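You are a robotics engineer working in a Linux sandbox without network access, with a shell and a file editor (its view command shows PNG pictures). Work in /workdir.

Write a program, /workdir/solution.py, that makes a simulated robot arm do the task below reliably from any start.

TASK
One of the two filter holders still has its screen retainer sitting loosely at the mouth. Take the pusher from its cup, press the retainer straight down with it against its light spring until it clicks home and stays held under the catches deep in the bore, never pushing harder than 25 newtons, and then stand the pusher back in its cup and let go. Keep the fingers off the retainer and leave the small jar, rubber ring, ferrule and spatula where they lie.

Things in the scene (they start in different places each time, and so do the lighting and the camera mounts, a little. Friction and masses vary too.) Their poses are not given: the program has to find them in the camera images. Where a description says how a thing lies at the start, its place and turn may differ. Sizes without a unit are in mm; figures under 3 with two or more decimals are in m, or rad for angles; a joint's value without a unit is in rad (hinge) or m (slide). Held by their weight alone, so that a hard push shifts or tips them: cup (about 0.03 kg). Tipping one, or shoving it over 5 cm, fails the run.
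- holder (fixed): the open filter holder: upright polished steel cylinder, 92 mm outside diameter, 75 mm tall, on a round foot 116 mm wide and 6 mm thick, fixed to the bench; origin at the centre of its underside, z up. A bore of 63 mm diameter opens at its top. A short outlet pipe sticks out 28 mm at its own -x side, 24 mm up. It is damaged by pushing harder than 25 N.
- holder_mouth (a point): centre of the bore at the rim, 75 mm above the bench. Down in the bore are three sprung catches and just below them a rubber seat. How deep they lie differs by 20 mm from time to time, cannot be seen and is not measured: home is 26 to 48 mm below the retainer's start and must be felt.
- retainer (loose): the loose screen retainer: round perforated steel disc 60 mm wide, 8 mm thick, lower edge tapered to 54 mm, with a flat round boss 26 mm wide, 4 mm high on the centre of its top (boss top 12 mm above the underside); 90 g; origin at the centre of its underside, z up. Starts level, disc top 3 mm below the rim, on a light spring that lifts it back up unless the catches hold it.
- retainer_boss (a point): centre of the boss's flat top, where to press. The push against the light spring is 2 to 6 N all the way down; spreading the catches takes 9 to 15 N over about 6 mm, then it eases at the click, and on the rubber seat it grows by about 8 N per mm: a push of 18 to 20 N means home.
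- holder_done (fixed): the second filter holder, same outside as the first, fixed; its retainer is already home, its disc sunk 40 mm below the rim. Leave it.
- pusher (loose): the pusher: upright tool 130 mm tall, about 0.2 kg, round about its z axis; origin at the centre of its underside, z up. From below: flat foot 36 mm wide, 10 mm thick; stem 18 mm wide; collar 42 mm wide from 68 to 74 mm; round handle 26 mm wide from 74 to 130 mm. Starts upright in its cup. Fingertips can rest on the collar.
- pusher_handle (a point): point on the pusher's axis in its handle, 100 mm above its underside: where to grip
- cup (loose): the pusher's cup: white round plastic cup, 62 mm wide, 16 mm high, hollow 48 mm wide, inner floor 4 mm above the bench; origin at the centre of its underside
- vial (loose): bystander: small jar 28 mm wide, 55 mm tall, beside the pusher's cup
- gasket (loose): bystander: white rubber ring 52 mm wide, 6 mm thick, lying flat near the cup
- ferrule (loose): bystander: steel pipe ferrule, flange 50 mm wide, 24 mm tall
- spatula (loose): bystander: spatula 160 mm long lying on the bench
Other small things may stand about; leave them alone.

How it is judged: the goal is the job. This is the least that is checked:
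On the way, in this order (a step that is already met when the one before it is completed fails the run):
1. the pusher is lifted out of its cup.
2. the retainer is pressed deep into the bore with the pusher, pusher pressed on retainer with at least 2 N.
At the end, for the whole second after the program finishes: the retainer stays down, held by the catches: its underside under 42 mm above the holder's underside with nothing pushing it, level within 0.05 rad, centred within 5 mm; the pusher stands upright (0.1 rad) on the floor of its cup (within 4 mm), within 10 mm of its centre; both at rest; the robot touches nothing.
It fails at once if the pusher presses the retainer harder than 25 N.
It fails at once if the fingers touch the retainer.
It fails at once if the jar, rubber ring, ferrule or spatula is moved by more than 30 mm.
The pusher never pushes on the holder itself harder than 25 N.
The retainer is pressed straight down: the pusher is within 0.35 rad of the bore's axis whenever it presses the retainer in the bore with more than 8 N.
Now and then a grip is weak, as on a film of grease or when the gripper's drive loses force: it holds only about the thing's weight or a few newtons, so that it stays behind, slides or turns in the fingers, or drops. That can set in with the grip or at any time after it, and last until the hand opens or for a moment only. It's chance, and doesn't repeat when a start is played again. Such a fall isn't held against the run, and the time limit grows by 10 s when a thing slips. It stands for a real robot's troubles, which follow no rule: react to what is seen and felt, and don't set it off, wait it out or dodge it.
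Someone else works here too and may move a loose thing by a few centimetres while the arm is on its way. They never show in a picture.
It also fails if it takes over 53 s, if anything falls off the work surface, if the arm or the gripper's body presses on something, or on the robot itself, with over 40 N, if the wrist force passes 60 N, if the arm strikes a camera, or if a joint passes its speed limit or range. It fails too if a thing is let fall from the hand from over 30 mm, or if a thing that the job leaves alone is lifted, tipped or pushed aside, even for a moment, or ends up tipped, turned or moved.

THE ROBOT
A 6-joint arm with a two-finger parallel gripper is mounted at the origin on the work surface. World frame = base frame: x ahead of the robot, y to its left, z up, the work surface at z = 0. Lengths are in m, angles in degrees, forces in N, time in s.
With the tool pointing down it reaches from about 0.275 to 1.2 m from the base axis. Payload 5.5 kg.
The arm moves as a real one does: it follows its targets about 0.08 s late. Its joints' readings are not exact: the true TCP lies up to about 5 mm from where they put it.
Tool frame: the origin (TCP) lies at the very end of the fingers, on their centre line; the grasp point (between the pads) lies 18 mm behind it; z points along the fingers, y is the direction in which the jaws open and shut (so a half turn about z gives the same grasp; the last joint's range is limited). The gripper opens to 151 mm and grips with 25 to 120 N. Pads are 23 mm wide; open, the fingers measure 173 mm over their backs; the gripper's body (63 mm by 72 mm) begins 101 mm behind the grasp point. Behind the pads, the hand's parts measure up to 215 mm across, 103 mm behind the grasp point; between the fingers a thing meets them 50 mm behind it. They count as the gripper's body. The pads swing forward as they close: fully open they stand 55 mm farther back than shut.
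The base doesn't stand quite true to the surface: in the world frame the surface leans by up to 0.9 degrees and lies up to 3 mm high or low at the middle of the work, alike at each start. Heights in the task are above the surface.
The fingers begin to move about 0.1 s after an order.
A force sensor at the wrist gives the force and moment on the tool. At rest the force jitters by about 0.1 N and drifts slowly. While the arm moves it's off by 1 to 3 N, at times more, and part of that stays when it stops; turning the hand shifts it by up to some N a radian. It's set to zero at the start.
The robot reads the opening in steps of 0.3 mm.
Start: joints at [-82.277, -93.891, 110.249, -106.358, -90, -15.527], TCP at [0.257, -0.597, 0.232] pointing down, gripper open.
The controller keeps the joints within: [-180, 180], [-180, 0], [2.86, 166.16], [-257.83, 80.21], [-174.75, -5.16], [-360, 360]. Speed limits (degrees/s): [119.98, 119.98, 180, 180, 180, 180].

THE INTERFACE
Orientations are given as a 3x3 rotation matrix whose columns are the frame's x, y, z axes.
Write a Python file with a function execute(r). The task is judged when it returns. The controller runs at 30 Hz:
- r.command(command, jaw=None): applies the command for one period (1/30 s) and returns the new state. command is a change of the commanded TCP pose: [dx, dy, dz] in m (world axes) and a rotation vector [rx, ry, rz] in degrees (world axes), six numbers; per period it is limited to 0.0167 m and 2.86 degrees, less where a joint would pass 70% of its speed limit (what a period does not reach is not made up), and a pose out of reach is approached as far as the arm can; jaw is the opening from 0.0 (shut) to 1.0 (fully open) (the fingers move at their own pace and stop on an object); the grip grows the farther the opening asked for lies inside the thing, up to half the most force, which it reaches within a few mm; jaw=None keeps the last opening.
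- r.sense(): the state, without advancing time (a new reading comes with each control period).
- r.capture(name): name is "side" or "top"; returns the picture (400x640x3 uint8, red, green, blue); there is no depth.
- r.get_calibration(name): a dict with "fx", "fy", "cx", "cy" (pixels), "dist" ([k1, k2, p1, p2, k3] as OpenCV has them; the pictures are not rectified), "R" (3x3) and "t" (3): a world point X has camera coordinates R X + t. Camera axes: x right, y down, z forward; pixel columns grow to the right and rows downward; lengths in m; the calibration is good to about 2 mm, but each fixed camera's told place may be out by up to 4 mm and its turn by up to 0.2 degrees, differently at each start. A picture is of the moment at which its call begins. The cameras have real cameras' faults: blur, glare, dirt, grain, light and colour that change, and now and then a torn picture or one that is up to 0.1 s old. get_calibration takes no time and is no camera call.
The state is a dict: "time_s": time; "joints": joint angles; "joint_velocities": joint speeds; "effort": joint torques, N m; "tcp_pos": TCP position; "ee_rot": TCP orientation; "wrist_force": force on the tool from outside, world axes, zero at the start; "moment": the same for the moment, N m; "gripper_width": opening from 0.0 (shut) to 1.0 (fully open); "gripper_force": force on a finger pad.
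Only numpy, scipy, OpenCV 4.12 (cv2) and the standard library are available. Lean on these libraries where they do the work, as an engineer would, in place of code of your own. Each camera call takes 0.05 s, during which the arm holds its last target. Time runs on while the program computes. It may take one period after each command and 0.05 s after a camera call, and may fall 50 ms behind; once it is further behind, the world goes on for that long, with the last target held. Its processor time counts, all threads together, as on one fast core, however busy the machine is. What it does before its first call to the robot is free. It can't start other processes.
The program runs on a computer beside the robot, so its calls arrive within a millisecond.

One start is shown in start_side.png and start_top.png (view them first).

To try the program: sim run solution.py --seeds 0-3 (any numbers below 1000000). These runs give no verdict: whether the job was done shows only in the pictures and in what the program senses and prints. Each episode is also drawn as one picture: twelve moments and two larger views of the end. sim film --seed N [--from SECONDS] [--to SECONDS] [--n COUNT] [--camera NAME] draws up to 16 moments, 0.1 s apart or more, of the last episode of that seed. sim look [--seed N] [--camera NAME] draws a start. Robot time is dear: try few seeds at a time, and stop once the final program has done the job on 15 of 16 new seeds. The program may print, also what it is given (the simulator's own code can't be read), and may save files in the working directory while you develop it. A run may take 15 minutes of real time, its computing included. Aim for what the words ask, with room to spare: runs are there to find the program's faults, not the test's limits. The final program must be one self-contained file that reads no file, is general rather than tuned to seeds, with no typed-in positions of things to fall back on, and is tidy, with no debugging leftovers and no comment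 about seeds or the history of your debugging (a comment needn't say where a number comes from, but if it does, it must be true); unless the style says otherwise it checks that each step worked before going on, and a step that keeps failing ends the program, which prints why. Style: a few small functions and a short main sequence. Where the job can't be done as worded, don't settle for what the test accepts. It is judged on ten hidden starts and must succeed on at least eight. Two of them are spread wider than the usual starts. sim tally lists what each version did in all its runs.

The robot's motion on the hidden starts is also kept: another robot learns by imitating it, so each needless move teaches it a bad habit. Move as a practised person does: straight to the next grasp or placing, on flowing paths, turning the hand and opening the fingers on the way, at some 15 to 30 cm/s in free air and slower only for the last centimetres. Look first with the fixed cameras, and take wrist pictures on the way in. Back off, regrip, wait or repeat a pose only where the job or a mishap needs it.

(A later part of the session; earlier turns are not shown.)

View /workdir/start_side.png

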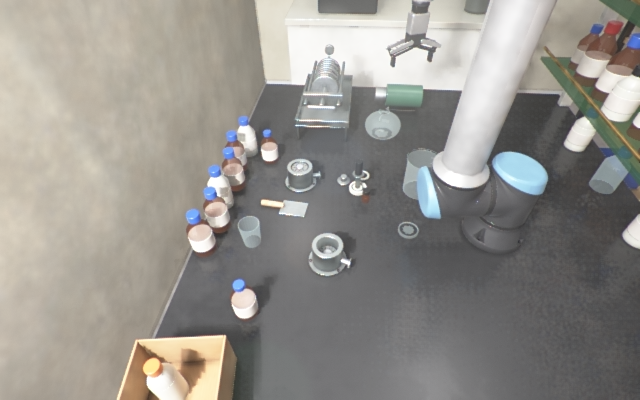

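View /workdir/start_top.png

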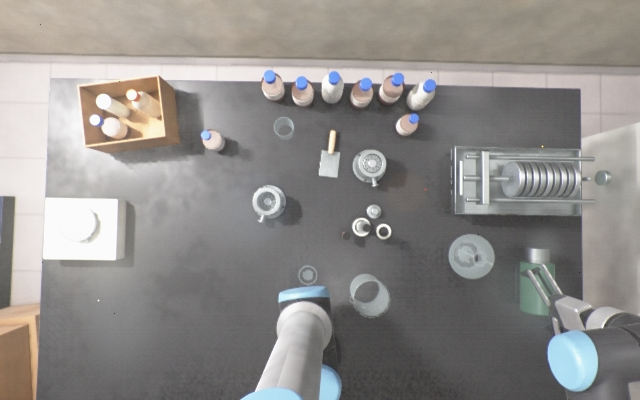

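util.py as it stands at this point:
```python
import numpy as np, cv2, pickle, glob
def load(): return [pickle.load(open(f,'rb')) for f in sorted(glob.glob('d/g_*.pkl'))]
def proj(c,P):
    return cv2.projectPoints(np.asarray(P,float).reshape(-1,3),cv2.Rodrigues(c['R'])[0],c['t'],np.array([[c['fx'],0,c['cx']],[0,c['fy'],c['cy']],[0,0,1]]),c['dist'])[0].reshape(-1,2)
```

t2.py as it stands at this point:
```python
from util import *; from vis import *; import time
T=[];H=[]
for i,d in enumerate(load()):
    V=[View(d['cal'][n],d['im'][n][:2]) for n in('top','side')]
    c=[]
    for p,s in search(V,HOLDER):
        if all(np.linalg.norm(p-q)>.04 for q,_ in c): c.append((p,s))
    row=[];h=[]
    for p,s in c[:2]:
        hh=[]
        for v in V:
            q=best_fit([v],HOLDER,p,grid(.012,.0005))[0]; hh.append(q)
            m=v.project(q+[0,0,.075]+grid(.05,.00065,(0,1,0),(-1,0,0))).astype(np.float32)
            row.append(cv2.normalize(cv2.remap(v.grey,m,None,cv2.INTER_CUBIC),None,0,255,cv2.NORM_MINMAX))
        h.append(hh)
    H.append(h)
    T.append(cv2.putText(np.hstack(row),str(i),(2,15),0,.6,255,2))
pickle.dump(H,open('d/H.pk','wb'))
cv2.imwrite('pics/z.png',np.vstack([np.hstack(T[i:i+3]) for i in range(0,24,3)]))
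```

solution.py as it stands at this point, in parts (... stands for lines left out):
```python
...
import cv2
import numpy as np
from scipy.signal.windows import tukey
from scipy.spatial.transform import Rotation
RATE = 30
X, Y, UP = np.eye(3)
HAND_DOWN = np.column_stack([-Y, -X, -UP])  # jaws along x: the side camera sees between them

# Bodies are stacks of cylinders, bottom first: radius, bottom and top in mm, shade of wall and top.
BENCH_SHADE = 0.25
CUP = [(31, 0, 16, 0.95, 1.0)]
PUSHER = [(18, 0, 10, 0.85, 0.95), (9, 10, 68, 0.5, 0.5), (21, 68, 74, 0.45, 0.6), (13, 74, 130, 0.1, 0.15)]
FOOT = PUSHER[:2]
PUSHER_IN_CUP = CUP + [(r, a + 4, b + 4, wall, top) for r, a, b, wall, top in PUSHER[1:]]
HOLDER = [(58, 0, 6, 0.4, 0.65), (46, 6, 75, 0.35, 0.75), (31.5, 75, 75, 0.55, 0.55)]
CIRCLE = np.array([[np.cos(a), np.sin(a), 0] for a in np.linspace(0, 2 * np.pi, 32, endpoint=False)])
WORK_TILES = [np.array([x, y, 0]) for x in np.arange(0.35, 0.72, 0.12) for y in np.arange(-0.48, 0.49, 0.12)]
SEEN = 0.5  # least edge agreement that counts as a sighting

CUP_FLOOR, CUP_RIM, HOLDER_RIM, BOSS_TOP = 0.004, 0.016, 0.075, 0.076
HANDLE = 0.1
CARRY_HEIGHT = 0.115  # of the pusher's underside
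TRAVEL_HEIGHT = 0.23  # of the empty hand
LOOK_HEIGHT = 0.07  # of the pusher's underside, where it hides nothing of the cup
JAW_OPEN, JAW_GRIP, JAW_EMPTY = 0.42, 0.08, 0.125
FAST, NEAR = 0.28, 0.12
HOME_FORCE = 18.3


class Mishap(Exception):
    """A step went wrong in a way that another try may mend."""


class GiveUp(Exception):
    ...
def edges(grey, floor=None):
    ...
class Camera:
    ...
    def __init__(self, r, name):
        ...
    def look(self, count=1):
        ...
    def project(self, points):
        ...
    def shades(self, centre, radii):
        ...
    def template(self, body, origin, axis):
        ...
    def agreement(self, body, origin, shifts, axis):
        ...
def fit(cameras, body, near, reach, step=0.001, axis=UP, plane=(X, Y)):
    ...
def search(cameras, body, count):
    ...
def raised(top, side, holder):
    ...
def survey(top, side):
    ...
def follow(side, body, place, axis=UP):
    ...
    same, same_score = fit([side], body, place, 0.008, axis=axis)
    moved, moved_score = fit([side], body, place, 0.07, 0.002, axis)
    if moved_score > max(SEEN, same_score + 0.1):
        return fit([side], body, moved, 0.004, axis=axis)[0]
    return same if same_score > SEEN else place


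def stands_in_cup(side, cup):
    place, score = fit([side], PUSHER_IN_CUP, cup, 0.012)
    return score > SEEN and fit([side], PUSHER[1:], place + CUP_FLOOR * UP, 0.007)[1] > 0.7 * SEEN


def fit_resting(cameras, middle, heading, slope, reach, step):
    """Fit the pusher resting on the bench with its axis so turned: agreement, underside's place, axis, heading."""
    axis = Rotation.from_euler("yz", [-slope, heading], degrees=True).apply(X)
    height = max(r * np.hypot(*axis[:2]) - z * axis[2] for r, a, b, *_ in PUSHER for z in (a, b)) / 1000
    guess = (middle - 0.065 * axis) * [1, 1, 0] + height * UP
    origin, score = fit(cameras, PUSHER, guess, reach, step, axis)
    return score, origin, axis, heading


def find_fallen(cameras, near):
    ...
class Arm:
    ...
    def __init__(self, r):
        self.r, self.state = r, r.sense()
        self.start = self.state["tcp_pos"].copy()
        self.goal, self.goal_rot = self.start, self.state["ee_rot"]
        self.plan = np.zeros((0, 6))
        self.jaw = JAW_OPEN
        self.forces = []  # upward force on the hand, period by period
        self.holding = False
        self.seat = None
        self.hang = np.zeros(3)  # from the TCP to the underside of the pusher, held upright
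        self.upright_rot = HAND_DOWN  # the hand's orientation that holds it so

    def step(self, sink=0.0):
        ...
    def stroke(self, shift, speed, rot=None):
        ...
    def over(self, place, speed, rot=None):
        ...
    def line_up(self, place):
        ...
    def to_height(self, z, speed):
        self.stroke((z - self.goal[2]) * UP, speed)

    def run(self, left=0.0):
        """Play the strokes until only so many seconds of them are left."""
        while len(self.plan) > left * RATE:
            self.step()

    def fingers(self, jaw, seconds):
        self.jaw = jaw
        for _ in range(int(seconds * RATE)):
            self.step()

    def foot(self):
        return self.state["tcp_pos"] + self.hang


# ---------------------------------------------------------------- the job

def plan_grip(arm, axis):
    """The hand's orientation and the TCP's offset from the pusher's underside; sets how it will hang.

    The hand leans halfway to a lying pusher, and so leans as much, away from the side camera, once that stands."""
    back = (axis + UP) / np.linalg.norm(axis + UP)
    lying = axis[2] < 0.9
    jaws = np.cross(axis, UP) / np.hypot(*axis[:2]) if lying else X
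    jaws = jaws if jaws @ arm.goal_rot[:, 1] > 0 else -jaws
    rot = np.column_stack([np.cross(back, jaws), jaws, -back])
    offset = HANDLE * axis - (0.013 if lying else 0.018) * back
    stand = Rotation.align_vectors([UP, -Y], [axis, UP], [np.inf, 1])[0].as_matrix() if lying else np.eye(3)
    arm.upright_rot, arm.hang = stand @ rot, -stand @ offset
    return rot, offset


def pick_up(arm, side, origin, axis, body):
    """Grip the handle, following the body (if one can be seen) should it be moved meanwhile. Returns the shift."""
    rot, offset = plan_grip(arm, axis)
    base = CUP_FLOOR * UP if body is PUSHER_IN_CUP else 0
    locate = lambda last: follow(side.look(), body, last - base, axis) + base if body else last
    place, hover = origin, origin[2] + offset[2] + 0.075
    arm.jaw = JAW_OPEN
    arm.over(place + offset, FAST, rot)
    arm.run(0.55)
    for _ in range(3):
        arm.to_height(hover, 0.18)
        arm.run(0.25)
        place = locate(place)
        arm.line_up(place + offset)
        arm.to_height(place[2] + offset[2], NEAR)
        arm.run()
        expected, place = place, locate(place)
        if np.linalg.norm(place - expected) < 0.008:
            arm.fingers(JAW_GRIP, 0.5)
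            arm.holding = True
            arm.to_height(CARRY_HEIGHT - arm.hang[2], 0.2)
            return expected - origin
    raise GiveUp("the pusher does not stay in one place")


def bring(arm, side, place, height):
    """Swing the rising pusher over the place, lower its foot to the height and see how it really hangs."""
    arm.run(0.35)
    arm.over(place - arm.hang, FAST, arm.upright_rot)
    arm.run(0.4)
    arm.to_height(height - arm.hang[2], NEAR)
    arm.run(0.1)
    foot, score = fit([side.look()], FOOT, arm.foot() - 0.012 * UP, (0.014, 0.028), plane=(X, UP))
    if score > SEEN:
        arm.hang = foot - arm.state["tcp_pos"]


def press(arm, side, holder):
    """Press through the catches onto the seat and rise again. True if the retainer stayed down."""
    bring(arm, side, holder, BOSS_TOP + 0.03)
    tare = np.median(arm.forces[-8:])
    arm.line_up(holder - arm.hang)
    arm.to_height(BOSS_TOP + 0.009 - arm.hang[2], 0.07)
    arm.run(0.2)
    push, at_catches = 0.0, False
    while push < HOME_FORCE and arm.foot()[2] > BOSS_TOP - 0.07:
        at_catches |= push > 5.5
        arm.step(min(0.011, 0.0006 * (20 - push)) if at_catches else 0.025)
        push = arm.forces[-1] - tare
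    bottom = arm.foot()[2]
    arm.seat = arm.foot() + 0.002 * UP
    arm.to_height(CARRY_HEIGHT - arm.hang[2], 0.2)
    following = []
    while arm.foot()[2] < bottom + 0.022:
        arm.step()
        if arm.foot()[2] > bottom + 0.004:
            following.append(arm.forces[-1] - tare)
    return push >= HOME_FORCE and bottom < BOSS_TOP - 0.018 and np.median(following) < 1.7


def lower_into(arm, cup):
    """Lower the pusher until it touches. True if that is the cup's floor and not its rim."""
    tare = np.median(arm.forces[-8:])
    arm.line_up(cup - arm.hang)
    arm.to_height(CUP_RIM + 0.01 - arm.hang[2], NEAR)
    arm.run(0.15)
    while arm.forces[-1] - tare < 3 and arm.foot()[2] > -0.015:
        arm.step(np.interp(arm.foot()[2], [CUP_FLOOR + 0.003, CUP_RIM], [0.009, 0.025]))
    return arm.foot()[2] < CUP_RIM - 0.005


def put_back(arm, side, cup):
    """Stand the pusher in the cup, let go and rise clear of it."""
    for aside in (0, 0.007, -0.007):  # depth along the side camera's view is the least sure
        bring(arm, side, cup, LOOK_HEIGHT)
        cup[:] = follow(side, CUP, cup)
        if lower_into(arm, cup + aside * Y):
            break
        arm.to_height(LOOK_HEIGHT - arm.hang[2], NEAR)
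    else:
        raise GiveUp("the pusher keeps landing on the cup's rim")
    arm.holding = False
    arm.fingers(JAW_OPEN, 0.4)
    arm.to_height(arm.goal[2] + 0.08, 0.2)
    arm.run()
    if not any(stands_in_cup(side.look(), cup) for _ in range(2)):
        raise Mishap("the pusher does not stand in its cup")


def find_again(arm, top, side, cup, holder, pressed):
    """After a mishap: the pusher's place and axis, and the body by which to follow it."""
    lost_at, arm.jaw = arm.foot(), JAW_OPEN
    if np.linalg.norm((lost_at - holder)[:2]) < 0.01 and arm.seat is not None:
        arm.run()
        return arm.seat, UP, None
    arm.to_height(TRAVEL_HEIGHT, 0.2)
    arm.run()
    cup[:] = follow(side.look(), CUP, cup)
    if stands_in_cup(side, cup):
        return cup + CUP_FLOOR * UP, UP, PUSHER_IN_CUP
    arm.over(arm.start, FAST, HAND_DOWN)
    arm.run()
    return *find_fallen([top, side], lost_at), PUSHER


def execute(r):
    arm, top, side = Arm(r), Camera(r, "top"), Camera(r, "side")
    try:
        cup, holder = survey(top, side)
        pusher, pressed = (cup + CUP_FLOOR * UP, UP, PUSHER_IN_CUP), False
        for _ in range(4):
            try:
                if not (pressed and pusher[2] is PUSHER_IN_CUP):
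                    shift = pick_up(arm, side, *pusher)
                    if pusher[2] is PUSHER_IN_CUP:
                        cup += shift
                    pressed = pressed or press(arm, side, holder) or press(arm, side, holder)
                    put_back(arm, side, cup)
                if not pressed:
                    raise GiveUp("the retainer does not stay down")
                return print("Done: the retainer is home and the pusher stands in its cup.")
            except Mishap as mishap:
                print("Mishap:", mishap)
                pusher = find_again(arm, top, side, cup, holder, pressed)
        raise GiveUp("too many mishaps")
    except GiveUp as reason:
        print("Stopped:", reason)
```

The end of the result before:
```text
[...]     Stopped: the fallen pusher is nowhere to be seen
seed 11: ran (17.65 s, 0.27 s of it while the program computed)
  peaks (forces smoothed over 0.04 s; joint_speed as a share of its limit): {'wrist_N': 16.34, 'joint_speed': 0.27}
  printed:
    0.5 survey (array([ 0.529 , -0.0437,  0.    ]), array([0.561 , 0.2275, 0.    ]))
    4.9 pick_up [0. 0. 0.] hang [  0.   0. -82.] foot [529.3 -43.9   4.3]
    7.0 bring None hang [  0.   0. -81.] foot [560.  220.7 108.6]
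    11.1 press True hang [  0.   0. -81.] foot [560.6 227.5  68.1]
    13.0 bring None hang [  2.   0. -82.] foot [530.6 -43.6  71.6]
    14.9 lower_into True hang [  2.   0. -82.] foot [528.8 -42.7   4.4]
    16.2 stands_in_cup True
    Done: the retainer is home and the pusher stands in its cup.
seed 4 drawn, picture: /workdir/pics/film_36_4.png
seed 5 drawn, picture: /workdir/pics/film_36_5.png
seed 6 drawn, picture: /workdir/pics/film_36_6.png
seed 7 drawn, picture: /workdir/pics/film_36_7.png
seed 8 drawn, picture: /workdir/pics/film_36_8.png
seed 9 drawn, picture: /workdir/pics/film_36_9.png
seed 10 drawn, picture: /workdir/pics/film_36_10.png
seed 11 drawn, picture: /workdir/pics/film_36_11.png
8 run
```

```bash
cd /workdir; cat > t5.py <<'E'
import pickle,glob,sys;from util import *; from solution import *
np.set_printoptions(precision=1,suppress=True)
class F:
    def __init__(s,d): s.d=d;s.q=[]
    def get_calibration(s,n): return s.d['cal'][n]
    def capture(s,n): return s.q.pop(0)
def replay(n):
  d=pickle.load(open(n,'rb'));r=F(d);r.q=[i[3] for i in d['I'][:4]]
  top,side=Camera(r,'top'),Camera(r,'side');cup,hol=survey(top,side);return d,r,top,side,cup,hol
if __name__=='__main__':
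 R=[]
 for n in sorted(glob.glob('d/e_*.pkl'))[-int(sys.argv[1]):]:
  d,r,top,side,cup,hol=replay(n);row=[];o=str(cup*1e3)
  S=[i for i in d['I'][4:] if i[1]=='side'][:5]
  for k,(t,_,s,a) in enumerate(S):
    c=side.project(s['tcp_pos']-[0,0,.07] if t=='bring' else cup+.04*UP)
    row.append(cv2.resize(cv2.getRectSubPix(a,(48,64),tuple(c)),None,fx=4,fy=4,interpolation=cv2.INTER_CUBIC))
    if t!='bring':
      r.q=[a];side.look();p,sc=fit([side],PUSHER_IN_CUP,cup,.012)
      o+=' | %.2f %.2f %.2f %.2f'%(sc,fit([side],PUSHER[1:],p+.004*UP,.007)[1],fit([side],PUSHER[2:],p+.004*UP,.007)[1],fit([side],CUP,p,.007)[1])
    elif k==3:
      r.q=[a];side.look();p,sc=fit([side],PUSHER_IN_CUP,cup,.012); o+=' | empty %.2f %.2f'%(sc,fit([side],CUP,p,.007)[1])
  print(o);R.append(np.hstack(row))
 cv2.imwrite('pics/z.png',np.vstack([np.hstack(R[i:i+2]) for i in range(0,len(R),2)])[...,::-1])
E
python3 t5.py 8
```

View /workdir/pics/z.png

View /workdir/pics/p.png

```text
[495.8  43.6   0. ] | 0.85 0.59 0.82 0.81 | 0.84 0.59 0.81 0.80 | empty 0.61 0.88 | 0.83 0.54 0.77 0.80
[686.  -48.4   0. ] | 0.84 0.30 0.66 0.79 | 0.82 0.28 0.63 0.77 | empty 0.61 0.85 | 0.82 0.32 0.68 0.77
[518.  -74.9   0. ] | 0.75 0.27 0.66 0.72 | 0.73 0.24 0.60 0.74 | empty 0.65 0.81 | 0.74 0.19 0.63 0.71
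[ 651.5 -104.5    0. ] | 0.81 0.31 0.55 0.92 | 0.79 0.26 0.50 0.92 | empty 0.64 0.97 | 0.89 0.17 0.57 0.91
[560.  -13.1   0. ] | 0.95 0.42 0.76 0.93 | 0.94 0.42 0.76 0.93 | empty 0.69 0.98 | 0.96 0.39 0.77 0.92
[529.  -43.7   0. ] | 0.93 0.56 0.86 0.89 | 0.95 0.52 0.87 0.90 | empty 0.65 0.91 | 0.93 0.50 0.85 0.90
[483.5  51.    0. ] | 0.99 0.51 0.91 0.89 | 0.97 0.47 0.84 0.90 | empty 0.61 0.91 | 0.97 0.54 0.91 0.89
[576.5 -46.6   0. ] | 0.92 0.28 0.71 0.85 | 0.92 0.28 0.70 0.87 | empty 0.64 0.96 | 0.91 0.25 0.69 0.83
```

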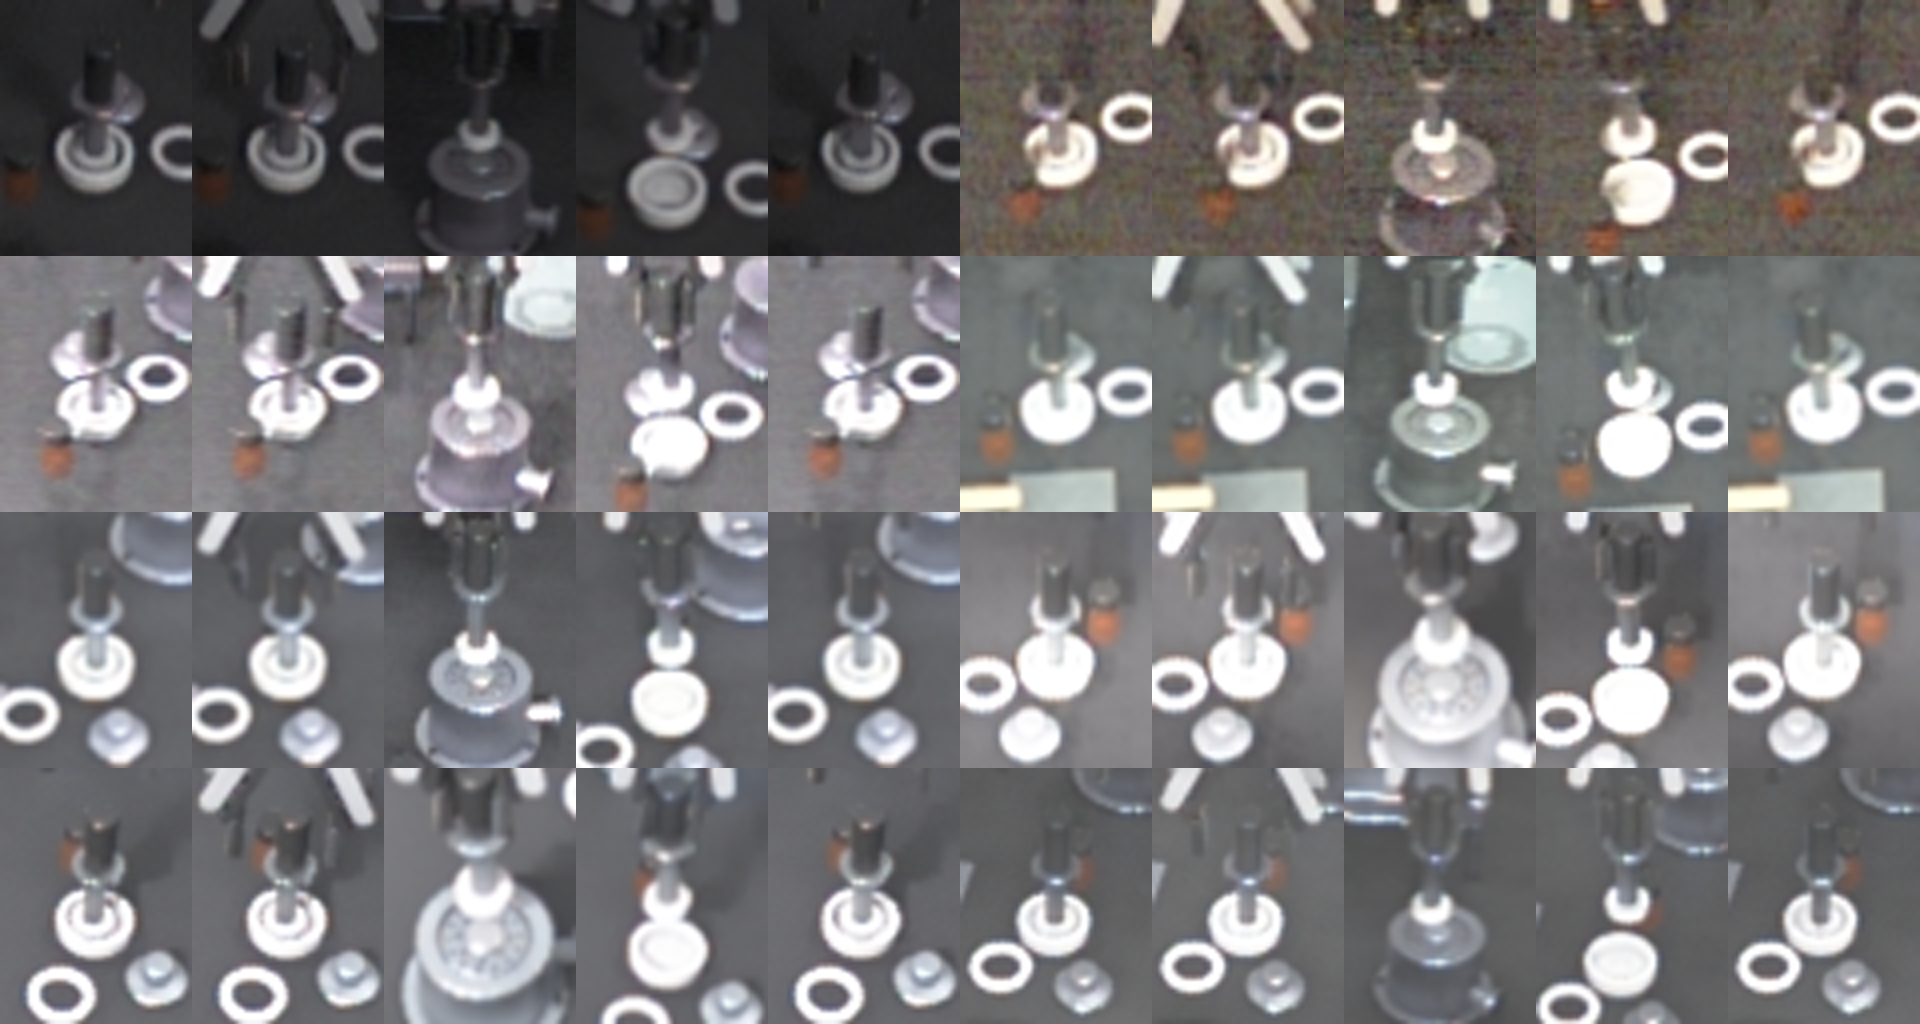

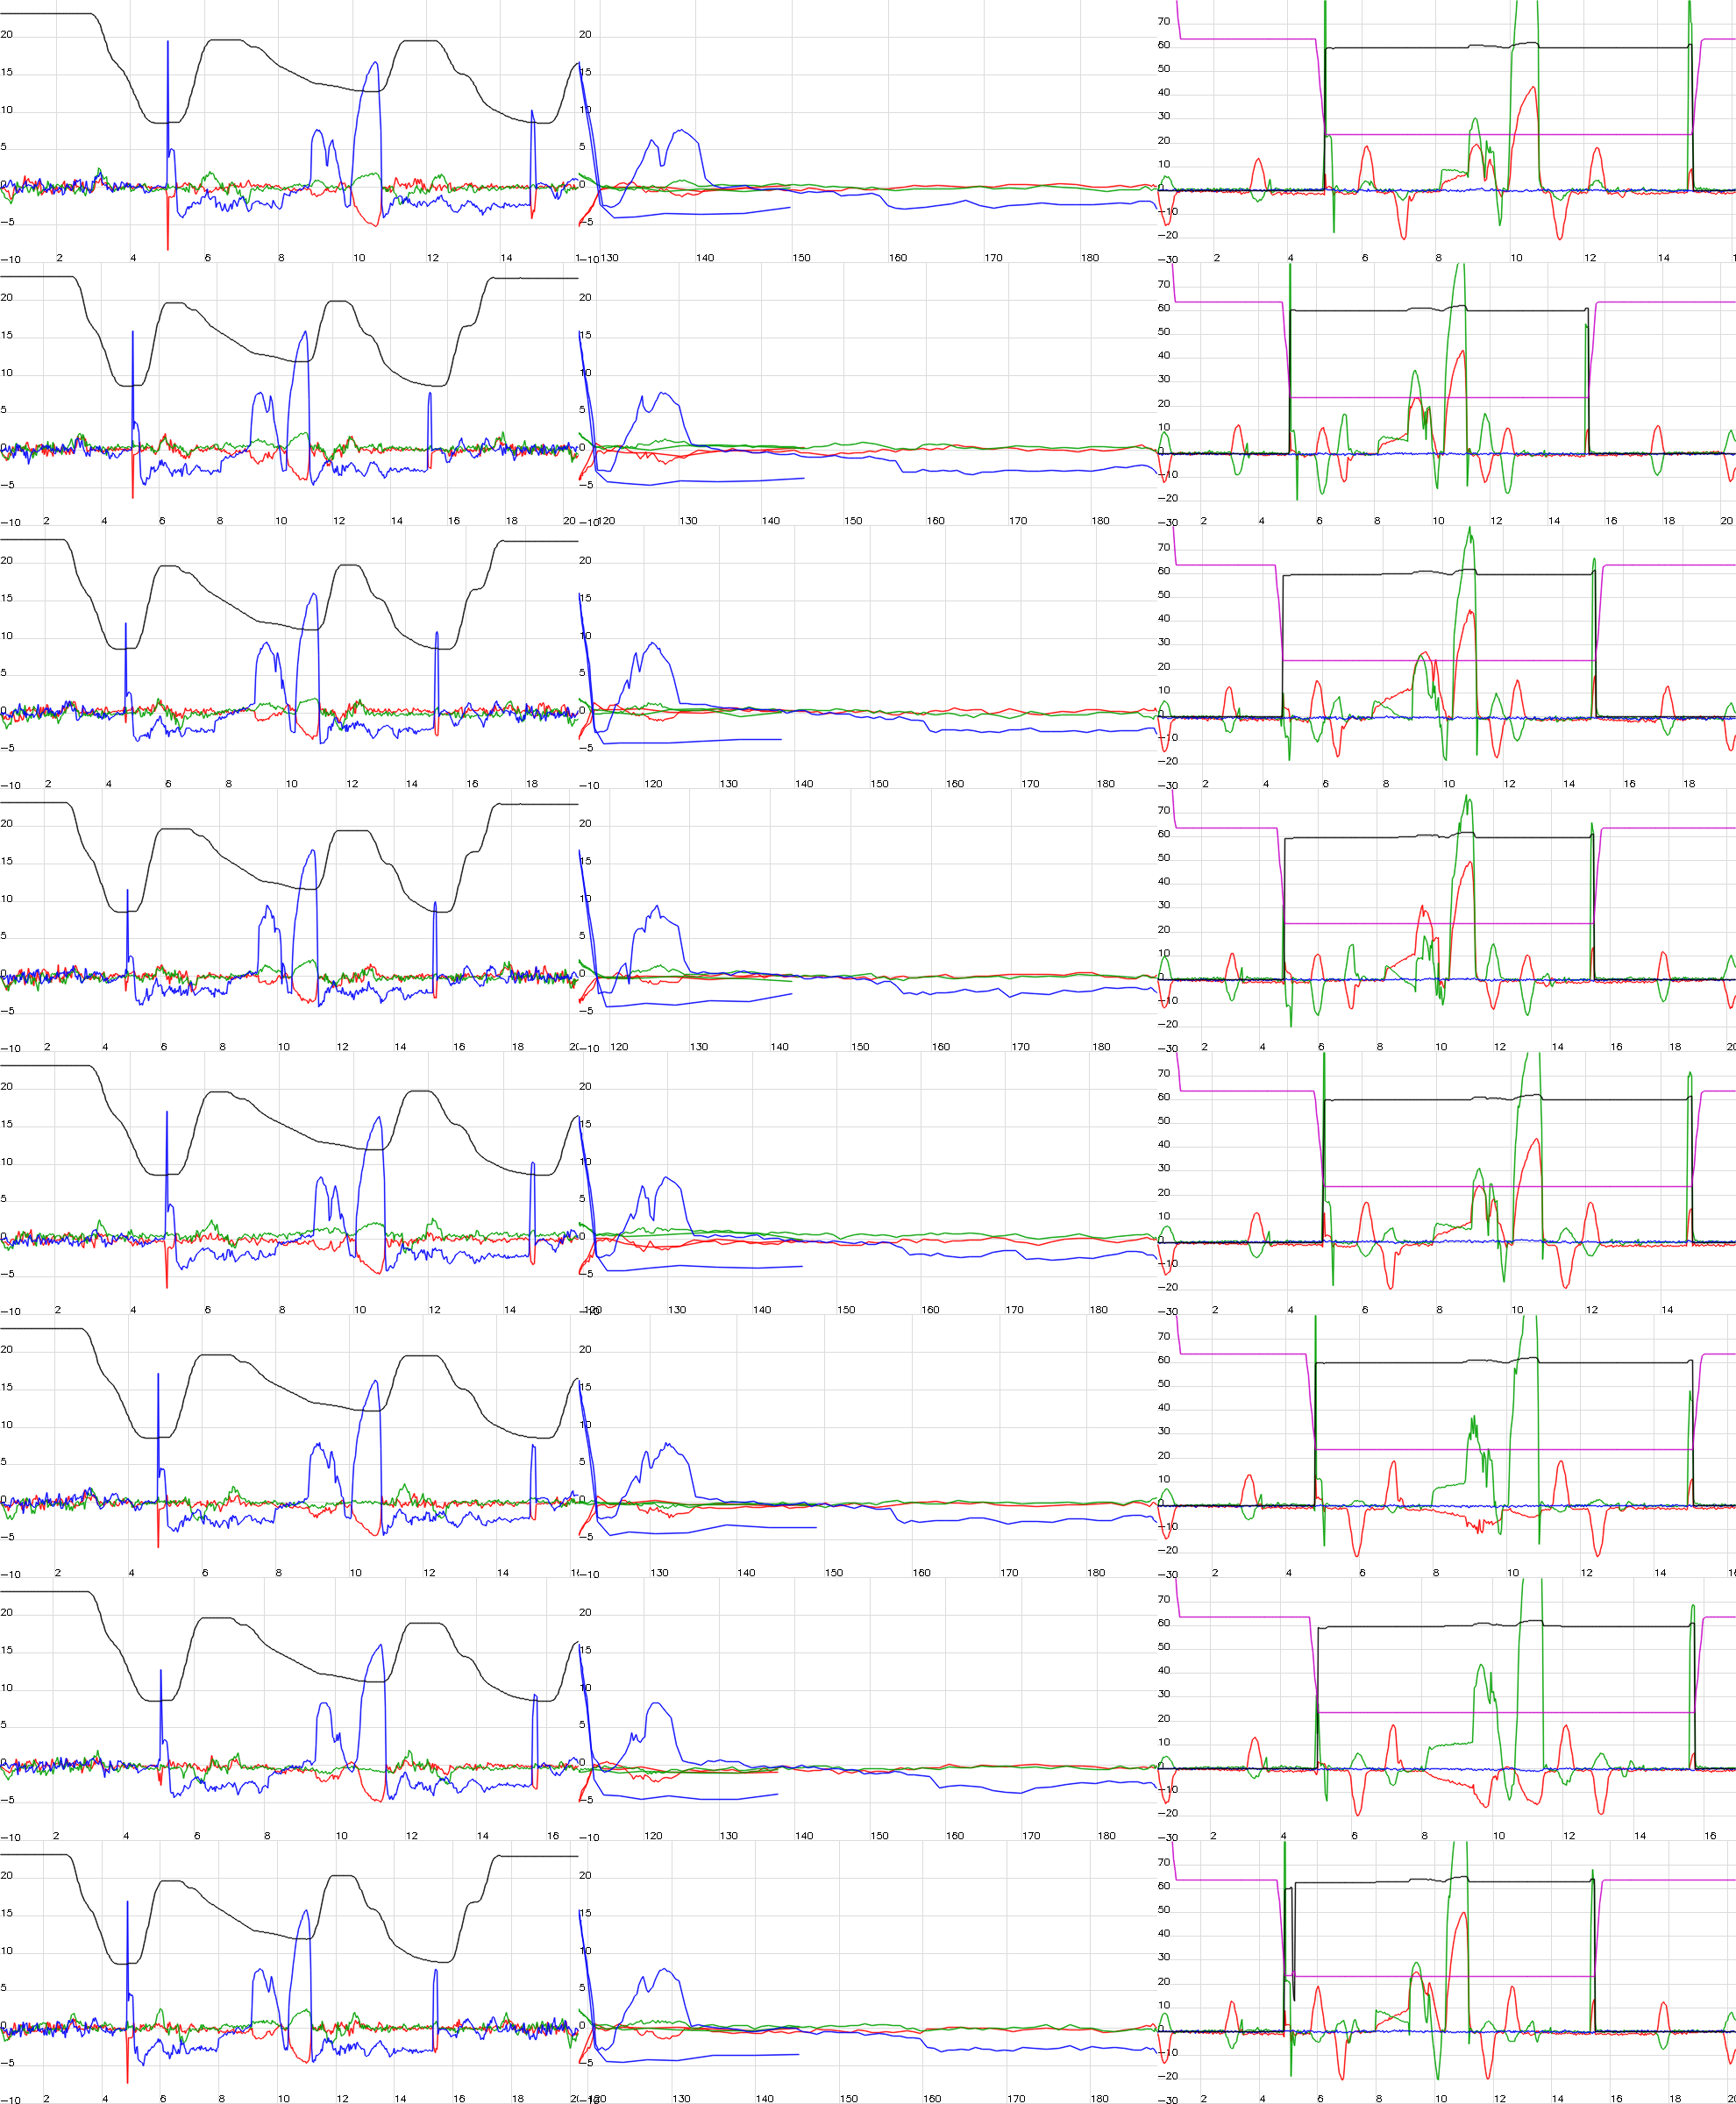

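```bash
cd /workdir; cat > t6.py <<'E'
from t5 import *
HEAD=PUSHER[2:]
for n in sorted(glob.glob('d/e_*.pkl'))[-8:]:
  d,r,top,side,cup,hol=replay(n)
  S=[i for i in d['I'][4:] if i[1]=='side'];o=''
  for k in (0,2,3,4):
    r.q=[S[k][3]];side.look()
    p,sc=fit([side],CUP,cup,.008)
    st=np.mean(side.shades(p+.024*UP,[.001,.003]))/np.percentile(side.shades(p+.016*UP,[.024,.027]),60)
    o+=' | head %.2f stem %.2f holder %.2f'%(fit([side],HEAD,p+.004*UP,.008)[1],st,fit([side],HEAD,hol+.055*UP,(.012,.03),plane=(X,UP))[1])
  print(o)
for n in sorted(glob.glob('d/e_*.pkl'))[:4]:
  d=pickle.load(open(n,'rb'));r=F(d);side=Camera(r,'side');side.eye+=d['cup']-d['fc'][1]
  for t,s,a,b in d['I']:
    if t in('home','end'):
      r.q=[a];side.look();print(t,fit([side],HEAD,d['hol']+.055*UP,(.012,.03),plane=(X,UP)),s['tcp_pos'][2]-.084)
E
python3 t6.py
```

```text
 | head 0.82 stem 0.53 holder 0.34 | head 0.17 stem 0.94 holder 0.49 | head 0.56 stem 0.96 holder 0.23 | head 0.77 stem 0.62 holder 0.43
 | head 0.65 stem 0.64 holder 0.34 | head 0.45 stem 0.98 holder 0.55 | head 0.56 stem 0.98 holder 0.37 | head 0.67 stem 0.63 holder 0.35
 | head 0.66 stem 0.67 holder 0.34 | head 0.34 stem 1.00 holder 0.52 | head 0.76 stem 1.00 holder 0.44 | head 0.64 stem 0.71 holder 0.46
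 | head 0.53 stem 0.72 holder 0.33 | head 0.35 stem 1.00 holder 0.62 | head 0.49 stem 1.00 holder 0.46 | head 0.57 stem 0.70 holder 0.46
 | head 0.76 stem 0.76 holder 0.59 | head 0.10 stem 0.99 holder 0.49 | head 0.54 stem 0.99 holder 0.55 | head 0.77 stem 0.69 holder 0.63
 | head 0.86 stem 0.92 holder 0.29 | head 0.06 stem 1.01 holder 0.48 | head 0.45 stem 1.00 holder 0.24 | head 0.85 stem 0.90 holder 0.33
 | head 0.91 stem 0.62 holder 0.22 | head 0.09 stem 0.94 holder 0.46 | head 0.41 stem 0.99 holder 0.31 | head 0.91 stem 0.70 holder 0.31
 | head 0.72 stem 0.54 holder 0.38 | head 0.06 stem 0.97 holder 0.53 | head 0.62 stem 0.96 holder 0.54 | head 0.68 stem 0.54 holder 0.52
home (array([ 0.6, -0.2,  0. ]), 0.44996917247772217) 0.04548909701219715
end (array([ 0.6, -0.2,  0. ]), 0.3477700352668762) 0.09572970181782693
home (array([0.5, 0.3, 0. ]), 0.5123485922813416) 0.03735602405763036
end (array([0.6, 0.3, 0.1]), 0.25961384177207947) 0.09572259811178276
home (array([ 0.5, -0.2,  0. ]), 0.4549747407436371) 0.04357704325876639
end (array([ 0.5, -0.2,  0. ]), 0.34049391746520996) 0.0957088011125644
home (array([ 0.4, -0.4,  0.1]), 0.5361137986183167) 0.01929752869677963
end (array([ 0.4, -0.4,  0. ]), 0.39674705266952515) 0.09569100449892125
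```

```bash
cd /workdir; python3 - <<'E'
s=open('solution.py').read()
def rep(a,b):
    global s
    assert s.count(a)==1,a
    s=s.replace(a,b)
rep('FOOT = PUSHER[:2]','FOOT, HEAD = PUSHER[:2], PUSHER[2:]')
rep(s[s.index('def stands_in_cup'):s.index('def fit_resting')],'''def stands_in_cup(side, cup):
    """Whether the pusher's head shows above the cup and its stem dark against it."""
    head = fit([side], HEAD, cup + CUP_FLOOR * UP, 0.008)[1]
    stem = side.shades(cup + 0.024 * UP, [0.001, 0.003]).mean()
    white = np.percentile(side.shades(cup + CUP_RIM * UP, [0.024, 0.027]), 60)
    return head + 1.5 * (1 - stem / white) > 0.7


''')
rep('''        self.seat = None
''','''        self.error = np.zeros(3)  # where the cameras see the TCP, less where the joints put it
''')
rep('''    def fingers(self, jaw, seconds):
        self.jaw = jaw
        for _ in range(int(seconds * RATE)):
            self.step()
''','''    def halt(self):
        """Fade out the strokes under way."""
        fade = self.plan[:9] * np.linspace(1, 0, 9)[:len(self.plan), None]
        undone, self.plan = self.plan.sum(0) - fade.sum(0), fade
        self.goal = self.goal - undone[:3]
        self.goal_rot = Rotation.from_rotvec(-undone[3:], degrees=True).as_matrix() @ self.goal_rot
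        self.run()

    def fingers(self, jaw, seconds, settle):
        for self.jaw in np.pad(np.linspace(self.jaw, jaw, int(seconds * RATE)), (0, int(settle * RATE)), "edge"):
            self.step()
''')
s=s[:s.index('# ---------------------------------------------------------------- the job')]
s+='''# ---------------------------------------------------------------- the job

class Scene:
    """What is known of the things on the bench."""

    def __init__(self, r):
        self.top, self.side = Camera(r, "top"), Camera(r, "side")
        self.cup, self.holder = survey(self.top, self.side)
        self.boss_height, self.pressed, self.tried = BOSS_TOP, False, False
        self.place("cup", self.cup + CUP_FLOOR * UP)

    def place(self, where, origin=None, axis=UP):
        """Note that the pusher is in the "cup", "holder" or "hand", or on the "bench"."""
        self.where, self.pusher, self.axis = where, origin, axis

    def look_at_pusher(self):
        """Follow the waiting pusher with the side camera. Returns how far it has been moved."""
        before = self.pusher
        if self.where == "cup":
            self.cup = follow(self.side.look(), PUSHER_IN_CUP, self.cup)
            self.pusher = self.cup + CUP_FLOOR * UP
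        elif self.where == "bench":
            self.pusher = follow(self.side.look(), PUSHER, self.pusher, self.axis)
        return np.linalg.norm(self.pusher - before)

    def look_in_cup(self):
        self.cup = follow(self.side.look(), CUP, self.cup)
        if stands_in_cup(self.side, self.cup):
            self.place("cup", self.cup + CUP_FLOOR * UP)
        return self.where == "cup"


def plan_grip(arm, axis):
    """The hand's orientation and the TCP's offset from the pusher's underside; notes how that will hang.

    The hand leans halfway to a lying pusher, and so leans as much, away from the side camera, once that stands."""
    back = (axis + UP) / np.linalg.norm(axis + UP)
    lying = axis[2] < 0.9
    jaws = np.cross(axis, UP) / np.hypot(*axis[:2]) if lying else X
    jaws = jaws if jaws @ arm.goal_rot[:, 1] > 0 else -jaws
    rot = np.column_stack([np.cross(back, jaws), jaws, -back])
    offset = HANDLE * axis - (0.013 if lying else 0.018) * back
    stand = Rotation.align_vectors([UP, -Y], [axis, UP], [np.inf, 1])[0].as_matrix() if lying else np.eye(3)
    arm.upright_rot, arm.hang = stand @ rot, arm.error - stand @ offset
    return rot, offset - arm.error


def pick_up(arm, scene):
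    """Grip the pusher's handle, following it should it be moved meanwhile, and start to lift."""
    rot, offset = plan_grip(arm, scene.axis)
    grip_height = scene.pusher[2] + offset[2]
    arm.jaw = JAW_OPEN
    arm.over(scene.pusher + offset, FAST, rot)
    arm.run(0.55)
    for _ in range(3):
        arm.to_height(grip_height + 0.075, 0.18)
        arm.run(0.25)
        scene.look_at_pusher()
        arm.line_up(scene.pusher + offset)
        arm.to_height(grip_height, NEAR)
        arm.run()
        if scene.look_at_pusher() < 0.008:
            break
    else:
        raise GiveUp("the pusher does not stay in one place")
    arm.fingers(JAW_GRIP, 0.45, 0.2)
    if arm.state["gripper_width"] < JAW_EMPTY:
        scene.place(None)
        raise Mishap("the fingers closed on nothing")
    arm.holding = True
    scene.place("hand")
    arm.to_height(CARRY_HEIGHT - arm.hang[2], LIFT)


def bring(arm, side, place, height):
    """Swing the rising pusher over the place, lower its foot to the height and see how it really hangs."""
    arm.run(0.35)
    arm.over(place - arm.hang, FAST, arm.upright_rot)
    arm.run(0.45)
    arm.to_height(height - arm.hang[2], NEAR)
    arm.run()
    foot, score = fit([side.look()], FOOT, arm.foot() - 0.012 * UP, (0.014, 0.028), plane=(X, UP))
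    if score > SEEN:
        arm.hang = foot - arm.state["tcp_pos"]
        arm.error = arm.hang * X  # the jaws centre the pusher along x


def press(arm, scene):
    """Press through the catches onto the seat, and feel on the way out whether the spring follows."""
    bring(arm, scene.side, scene.holder, BOSS_TOP + 0.03)
    tare = np.median(arm.forces[-8:])
    arm.line_up(scene.holder - arm.hang)
    arm.to_height(BOSS_TOP + 0.009 - arm.hang[2], 0.07)
    arm.run(0.2)
    push, near_seat, scene.tried = 0.0, scene.tried, True  # on a second try no catches may warn of the seat
    while push < HOME_FORCE and arm.foot()[2] > BOSS_TOP - 0.07:
        near_seat |= push > CATCH_FORCE
        arm.step(min(0.011, 0.0006 * (20 - push)) if near_seat else 0.025)
        push = arm.forces[-1] - tare
    bottom = arm.foot()[2]
    scene.boss_height = bottom + 0.002
    arm.to_height(CARRY_HEIGHT - arm.hang[2], LIFT)
    spring = []
    while arm.foot()[2] < bottom + 0.022:
        arm.step()
        if arm.foot()[2] > bottom + 0.004:
            spring.append(arm.forces[-1] - tare)
    scene.pressed = push >= HOME_FORCE and bottom < BOSS_TOP - 0.018 and np.median(spring) < 1.5


def lower_into(arm, cup):
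    """Lower the pusher until it touches. True if that is the cup's floor and not its rim."""
    tare = np.median(arm.forces[-8:])
    arm.line_up(cup - arm.hang)
    arm.to_height(CUP_RIM + 0.01 - arm.hang[2], NEAR)
    arm.run(0.15)
    while arm.forces[-1] - tare < 3 and arm.foot()[2] > -0.015:
        arm.step(np.interp(arm.foot()[2], [CUP_FLOOR + 0.003, CUP_RIM], [0.009, 0.025]))
    return arm.foot()[2] < CUP_RIM - 0.005


def put_back(arm, scene):
    """Stand the pusher in its cup, let go and rise clear of it."""
    for aside in (0, 0.007, -0.007):  # y, along the side camera's view, is the least sure
        bring(arm, scene.side, scene.cup, LOOK_HEIGHT)
        scene.cup = follow(scene.side, CUP, scene.cup)
        if lower_into(arm, scene.cup + aside * Y):
            break
        arm.to_height(LOOK_HEIGHT - arm.hang[2], NEAR)
    else:
        raise GiveUp("the pusher keeps landing on the cup's rim")
    arm.holding = False
    arm.fingers(JAW_OPEN, 0.2, 0.15)
    arm.to_height(arm.goal[2] + 0.08, LIFT)
    arm.run()
    if not (scene.look_in_cup() or scene.look_in_cup()):
        raise Mishap("the pusher does not stand in its cup")


def find_again(arm, scene):
    """Find the lost pusher: left on the boss, left in the cup, or fallen on the bench."""
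    lost_at, arm.jaw = arm.foot(), JAW_OPEN
    arm.halt()
    if scene.where == "hand" and np.linalg.norm((lost_at - scene.holder)[:2]) < 0.015:
        return scene.place("holder", scene.holder + scene.boss_height * UP)
    arm.to_height(max(arm.goal[2], 0.17), LIFT)
    arm.run()
    if not scene.look_in_cup():
        arm.to_height(arm.start[2], LIFT)
        arm.run(0.3)
        arm.over(arm.start, FAST, HAND_DOWN)  # out of both cameras' way
        arm.run()
        scene.place("bench", *find_fallen([scene.top, scene.side], lost_at))


def do_job(arm, scene):
    for _ in range(4):
        try:
            pick_up(arm, scene)
            for _ in range(2):
                if not scene.pressed:
                    press(arm, scene)
            put_back(arm, scene)
            if not scene.pressed:
                raise GiveUp("the retainer does not stay down")
        except Mishap as mishap:
            print("Mishap:", mishap)
            find_again(arm, scene)
        if scene.pressed and scene.where == "cup":
            return
    raise GiveUp("the pusher was lost too often")


def execute(r):
    try:
        do_job(Arm(r), Scene(r))
        print("Done: the retainer is home and the pusher stands in its cup.")
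    except GiveUp as reason:
        print("Stopped:", reason)
'''
rep('TRAVEL_HEIGHT = 0.23  # of the empty hand\n','')
rep('FAST, NEAR = 0.28, 0.12\nHOME_FORCE = 18.3','FAST, LIFT, NEAR = 0.28, 0.2, 0.12\nCATCH_FORCE, HOME_FORCE = 5.5, 18.3')
open('solution.py','w').write(s)
w=open('wrap.txt').read()
w=w.replace("        print('%.1f'","        if name in('press','find_again','put_back'): extra+=(a[1].pressed,a[1].where,a[1].cup,a[1].boss_height)\n        print('%.1f'").replace("lower_into find","lower_into put_back find").replace("'survey pick_up bring","'survey bring")
open('wrap.txt','w').write(w)
E
cat > hook.txt <<'E'

_H={'n':0,'mode':None}
def _hook(s,jaw):
    # development only: lets go for a moment to exercise the recovery
    if not s.L: return jaw
    l=s.L[-1]
    if _H['mode'] is None: _H['mode']=MODES[int(abs(s.r.get_calibration('top')['t'][0])*1e6)%len(MODES)]; print('mode',_H['mode'])
    tags=[x['tag'] for x in s.L]; m=_H['mode']
    k=0
    for t in tags[::-1]:
        if t!=tags[-1]: break
        k+=1
    pressed='press' in tags
    go={'out':l['tag']=='bring' and not pressed and k==42,'back':l['tag']=='bring' and pressed and k==30,
        'cup':l['tag']=='bring' and not pressed and k==2,'bore':l['tag']=='press' and l['wrist_force'][2]>15.5}[m]
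    if go and _H['n']==0: _H['n']=1
    if 0<_H['n']<(32 if m=='bore' else 22 if m=='cup' else 8): _H['n']+=1; return 0.19
    return jaw
E
(cat solution.py wrap.txt hook.txt; echo "MODES=['out','back']") > dbg2.py; sim run dbg2.py --seeds 12-15
```

```text
seed 12: ran (32.7 s, 1.27 s of it while the program computed)
  peaks (forces smoothed over 0.04 s; joint_speed as a share of its limit): {'wrist_N': 28.64, 'joint_speed': 0.34}
  printed:
    0.5 survey (array([ 0.6715, -0.0227,  0.    ]), array([0.5395, 0.2425, 0.    ]))
    mode out
    Mishap: the pusher is not in the fingers
    7.9 stands_in_cup False
    13.1 find_fallen (array([ 0.4875, -0.0083,  0.0177]), array([ 0.8529, -0.4924,  0.1736]))
    13.1 find_again None hang [  0.   0. -82.] foot [ 256.8 -596.3  149.9] False bench [ 0.6775 -0.0207  0.    ] 0.076
    21.6 bring None hang [ -0.   -8.4 -90. ] foot [539.2 241.9 105.7]
    22.9 press None hang [ -0.   -8.4 -90. ] foot [539.3 242.5 101.9] False hand [ 0.6775 -0.0207  0.    ] 0.08168724870422087
    23.3 bring None hang [ -0.   -8.4 -90. ] foot [539.3 242.5 106.8]
    25.0 press None hang [ -0.   -8.4 -90. ] foot [539.3 242.5 102. ] False hand [ 0.6775 -0.0207  0.    ] 0.0816078932860747
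    27.0 bring None hang [ -0.   -8.4 -90. ] foot [677.2 -20.7  70.2]
    27.8 lower_into False hang [ -0.   -8.4 -90. ] foot [674.4 -22.7  24.7]
    28.7 bring None hang [ -0.   -8.4 -90. ] foot [674.5 -22.8  69.5]
    29.6 lower_into False hang [ -0.   -8.4 -90. ] foot [674.5 -15.6  24.9]
    30.5 bring None hang [ -0.   -8.4 -90. ] foot [674.5 -22.1  69.5]
    31.3 lower_into False hang [ -0.   -8.4 -90. ] foot [675.3 -29.7  24.6]
    Stopped: the pusher keeps landing on the cup's rim
seed 13: ran (34.5 s, 1.23 s of it while the program computed)
  peaks (forces smoothed over 0.04 s; joint_speed as a share of its limit): {'wrist_N': 15.7, 'joint_speed': 0.7}
  printed:
    0.5 survey (array([ 0.4958, -0.0871,  0.    ]), array([0.436, 0.396, 0.   ]))
    mode out
    Mishap: the pusher is not in the fingers
    7.4 stands_in_cup False
    12.2 find_fallen (array([0.4614, 0.1491, 0.018 ]), array([-0.587 ,  0.8079,  0.0523]))
    12.2 find_again None hang [  0.   0. -82.] foot [ 256.8 -596.2  149.9] False bench [ 0.5278 -0.1071  0.    ] 0.076
    21.0 bring None hang [   2.    -8.9 -110.6] foot [437.5 395.2  85.4]
    25.5 press None hang [   2.    -8.9 -110.6] foot [435.6 395.9  49.8] True hand [ 0.5278 -0.1071  0.    ] 0.025692473941027097
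    28.4 bring None hang [   5.    -8.9 -100.6] foot [ 530.6 -107.1   80.3]
    31.9 lower_into True hang [   5.    -8.9 -100.6] foot [495.7 -88.2  -2.8]
    33.1 stands_in_cup True
    33.1 put_back None hang [   5.    -8.9 -100.6] foot [495.9 -88.4  76. ] True cup [ 0.4958 -0.0861  0.    ] 0.025692473941027097
    Done: the retainer is home and the pusher stands in its cup.
seed 14: ran (55.45 s, 3.38 s of it while the program computed)
  peaks (forces smoothed over 0.04 s; joint_speed as a share of its limit): {'wrist_N': 15.88, 'joint_speed': 0.42}
  printed:
    0.5 survey (array([0.4828, 0.1558, 0.    ]), array([0.5735, 0.2635, 0.    ]))
    mode out
    7.4 bring None hang [   1.    0. -122.] foot [573.8 262.7  65.9]
    Mishap: the pusher is not in the fingers
    7.8 find_again None hang [   1.    0. -122.] foot [573.8 263.5  70.3] False holder [0.4828 0.1558 0.    ] 0.076
    Mishap: the fingers closed on nothing
    10.4 stands_in_cup False
    15.8 find_fallen (array([0.6657, 0.1817, 0.0274]), array([ 0.7044,  0.7044, -0.0872]))
    15.8 find_again None hang [  1.   0. -82.] foot [ 257.9 -596.3  149.9] False bench [0.4848 0.1548 0.    ] 0.076
    Mishap: the pusher is not in the fingers
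    23.8 stands_in_cup False
    29.4 find_fallen (array([0.659 , 0.1864, 0.0274]), array([ 0.7403,  0.6666, -0.0872]))
    29.4 find_again None hang [  1.   -9.6 -91.2] foot [ 258.  -606.   140.7] False bench [0.4838 0.1558 0.    ] 0.076
    38.9 bring None hang [   5.    -9.6 -105.2] foot [577.5 263.3  91.5]
    43.5 press None hang [   5.    -9.6 -105.2] foot [573.2 263.5  43.7] True hand [0.4838 0.1558 0.    ] 0.019216797736703775
    45.1 bring None hang [   4.    -9.6 -104.2] foot [482.5 155.8  71.3]
    47.5 lower_into True hang [   4.    -9.6 -104.2] foot [483.7 154.8   0.8]
    48.7 stands_in_cup False
    48.8 stands_in_cup False
    Mishap: the pusher does not stand in its cup
    49.1 stands_in_cup False
    54.0 find_fallen (array([0.4757, 0.1142, 0.0274]), array([-0.2578, -0.9623, -0.0872]))
    54.0 find_again None hang [   4.    -9.6 -104.2] foot [ 260.8 -605.7  127.7] True bench [0.4828 0.1528 0.    ] 0.019216797736703775
    Stopped: the pusher was lost too often
seed 15: ran (32.44 s, 1.24 s of it while the program computed)
  peaks (forces smoothed over 0.04 s; joint_speed as a share of its limit): {'wrist_N': 16.08, 'joint_speed': 0.5}
  printed:
    0.5 survey (array([0.4815, 0.0584, 0.    ]), array([ 0.6505, -0.2155,  0.    ]))
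    mode back
    7.7 bring None hang [  1.   0. -84.] foot [ 650.7 -214.6  103.6]
    11.6 press None hang [  1.   0. -84.] foot [ 650.1 -215.3   70.6] True hand [0.4815 0.0584 0.    ] 0.047217852857112386
    Mishap: the pusher is not in the fingers
    13.7 stands_in_cup False
    18.2 find_fallen (array([0.5408, 0.0492, 0.018 ]), array([0.9768, 0.2076, 0.0523]))
    18.2 find_again None hang [  1.   0. -84.] foot [ 257.8 -596.3  147.9] True bench [0.4835 0.0564 0.    ] 0.047217852857112386
    27.5 bring None hang [  4.   -8.9 -94.6] foot [486.3  56.5  66.3]
    29.8 lower_into True hang [  4.   -8.9 -94.6] foot [483.5  58.4   0.6]
    31.0 stands_in_cup True
    31.0 put_back None hang [  4.   -8.9 -94.6] foot [483.7  58.2  79.3] True cup [0.4825 0.0554 0.    ] 0.047217852857112386
    Done: the retainer is home and the pusher stands in its cup.
seed 12 drawn, picture: /workdir/pics/film_40_12.png
seed 13 drawn, picture: /workdir/pics/film_40_13.png
seed 14 drawn, picture: /workdir/pics/film_40_14.png
seed 15 drawn, picture: /workdir/pics/film_40_15.png
4 run
```

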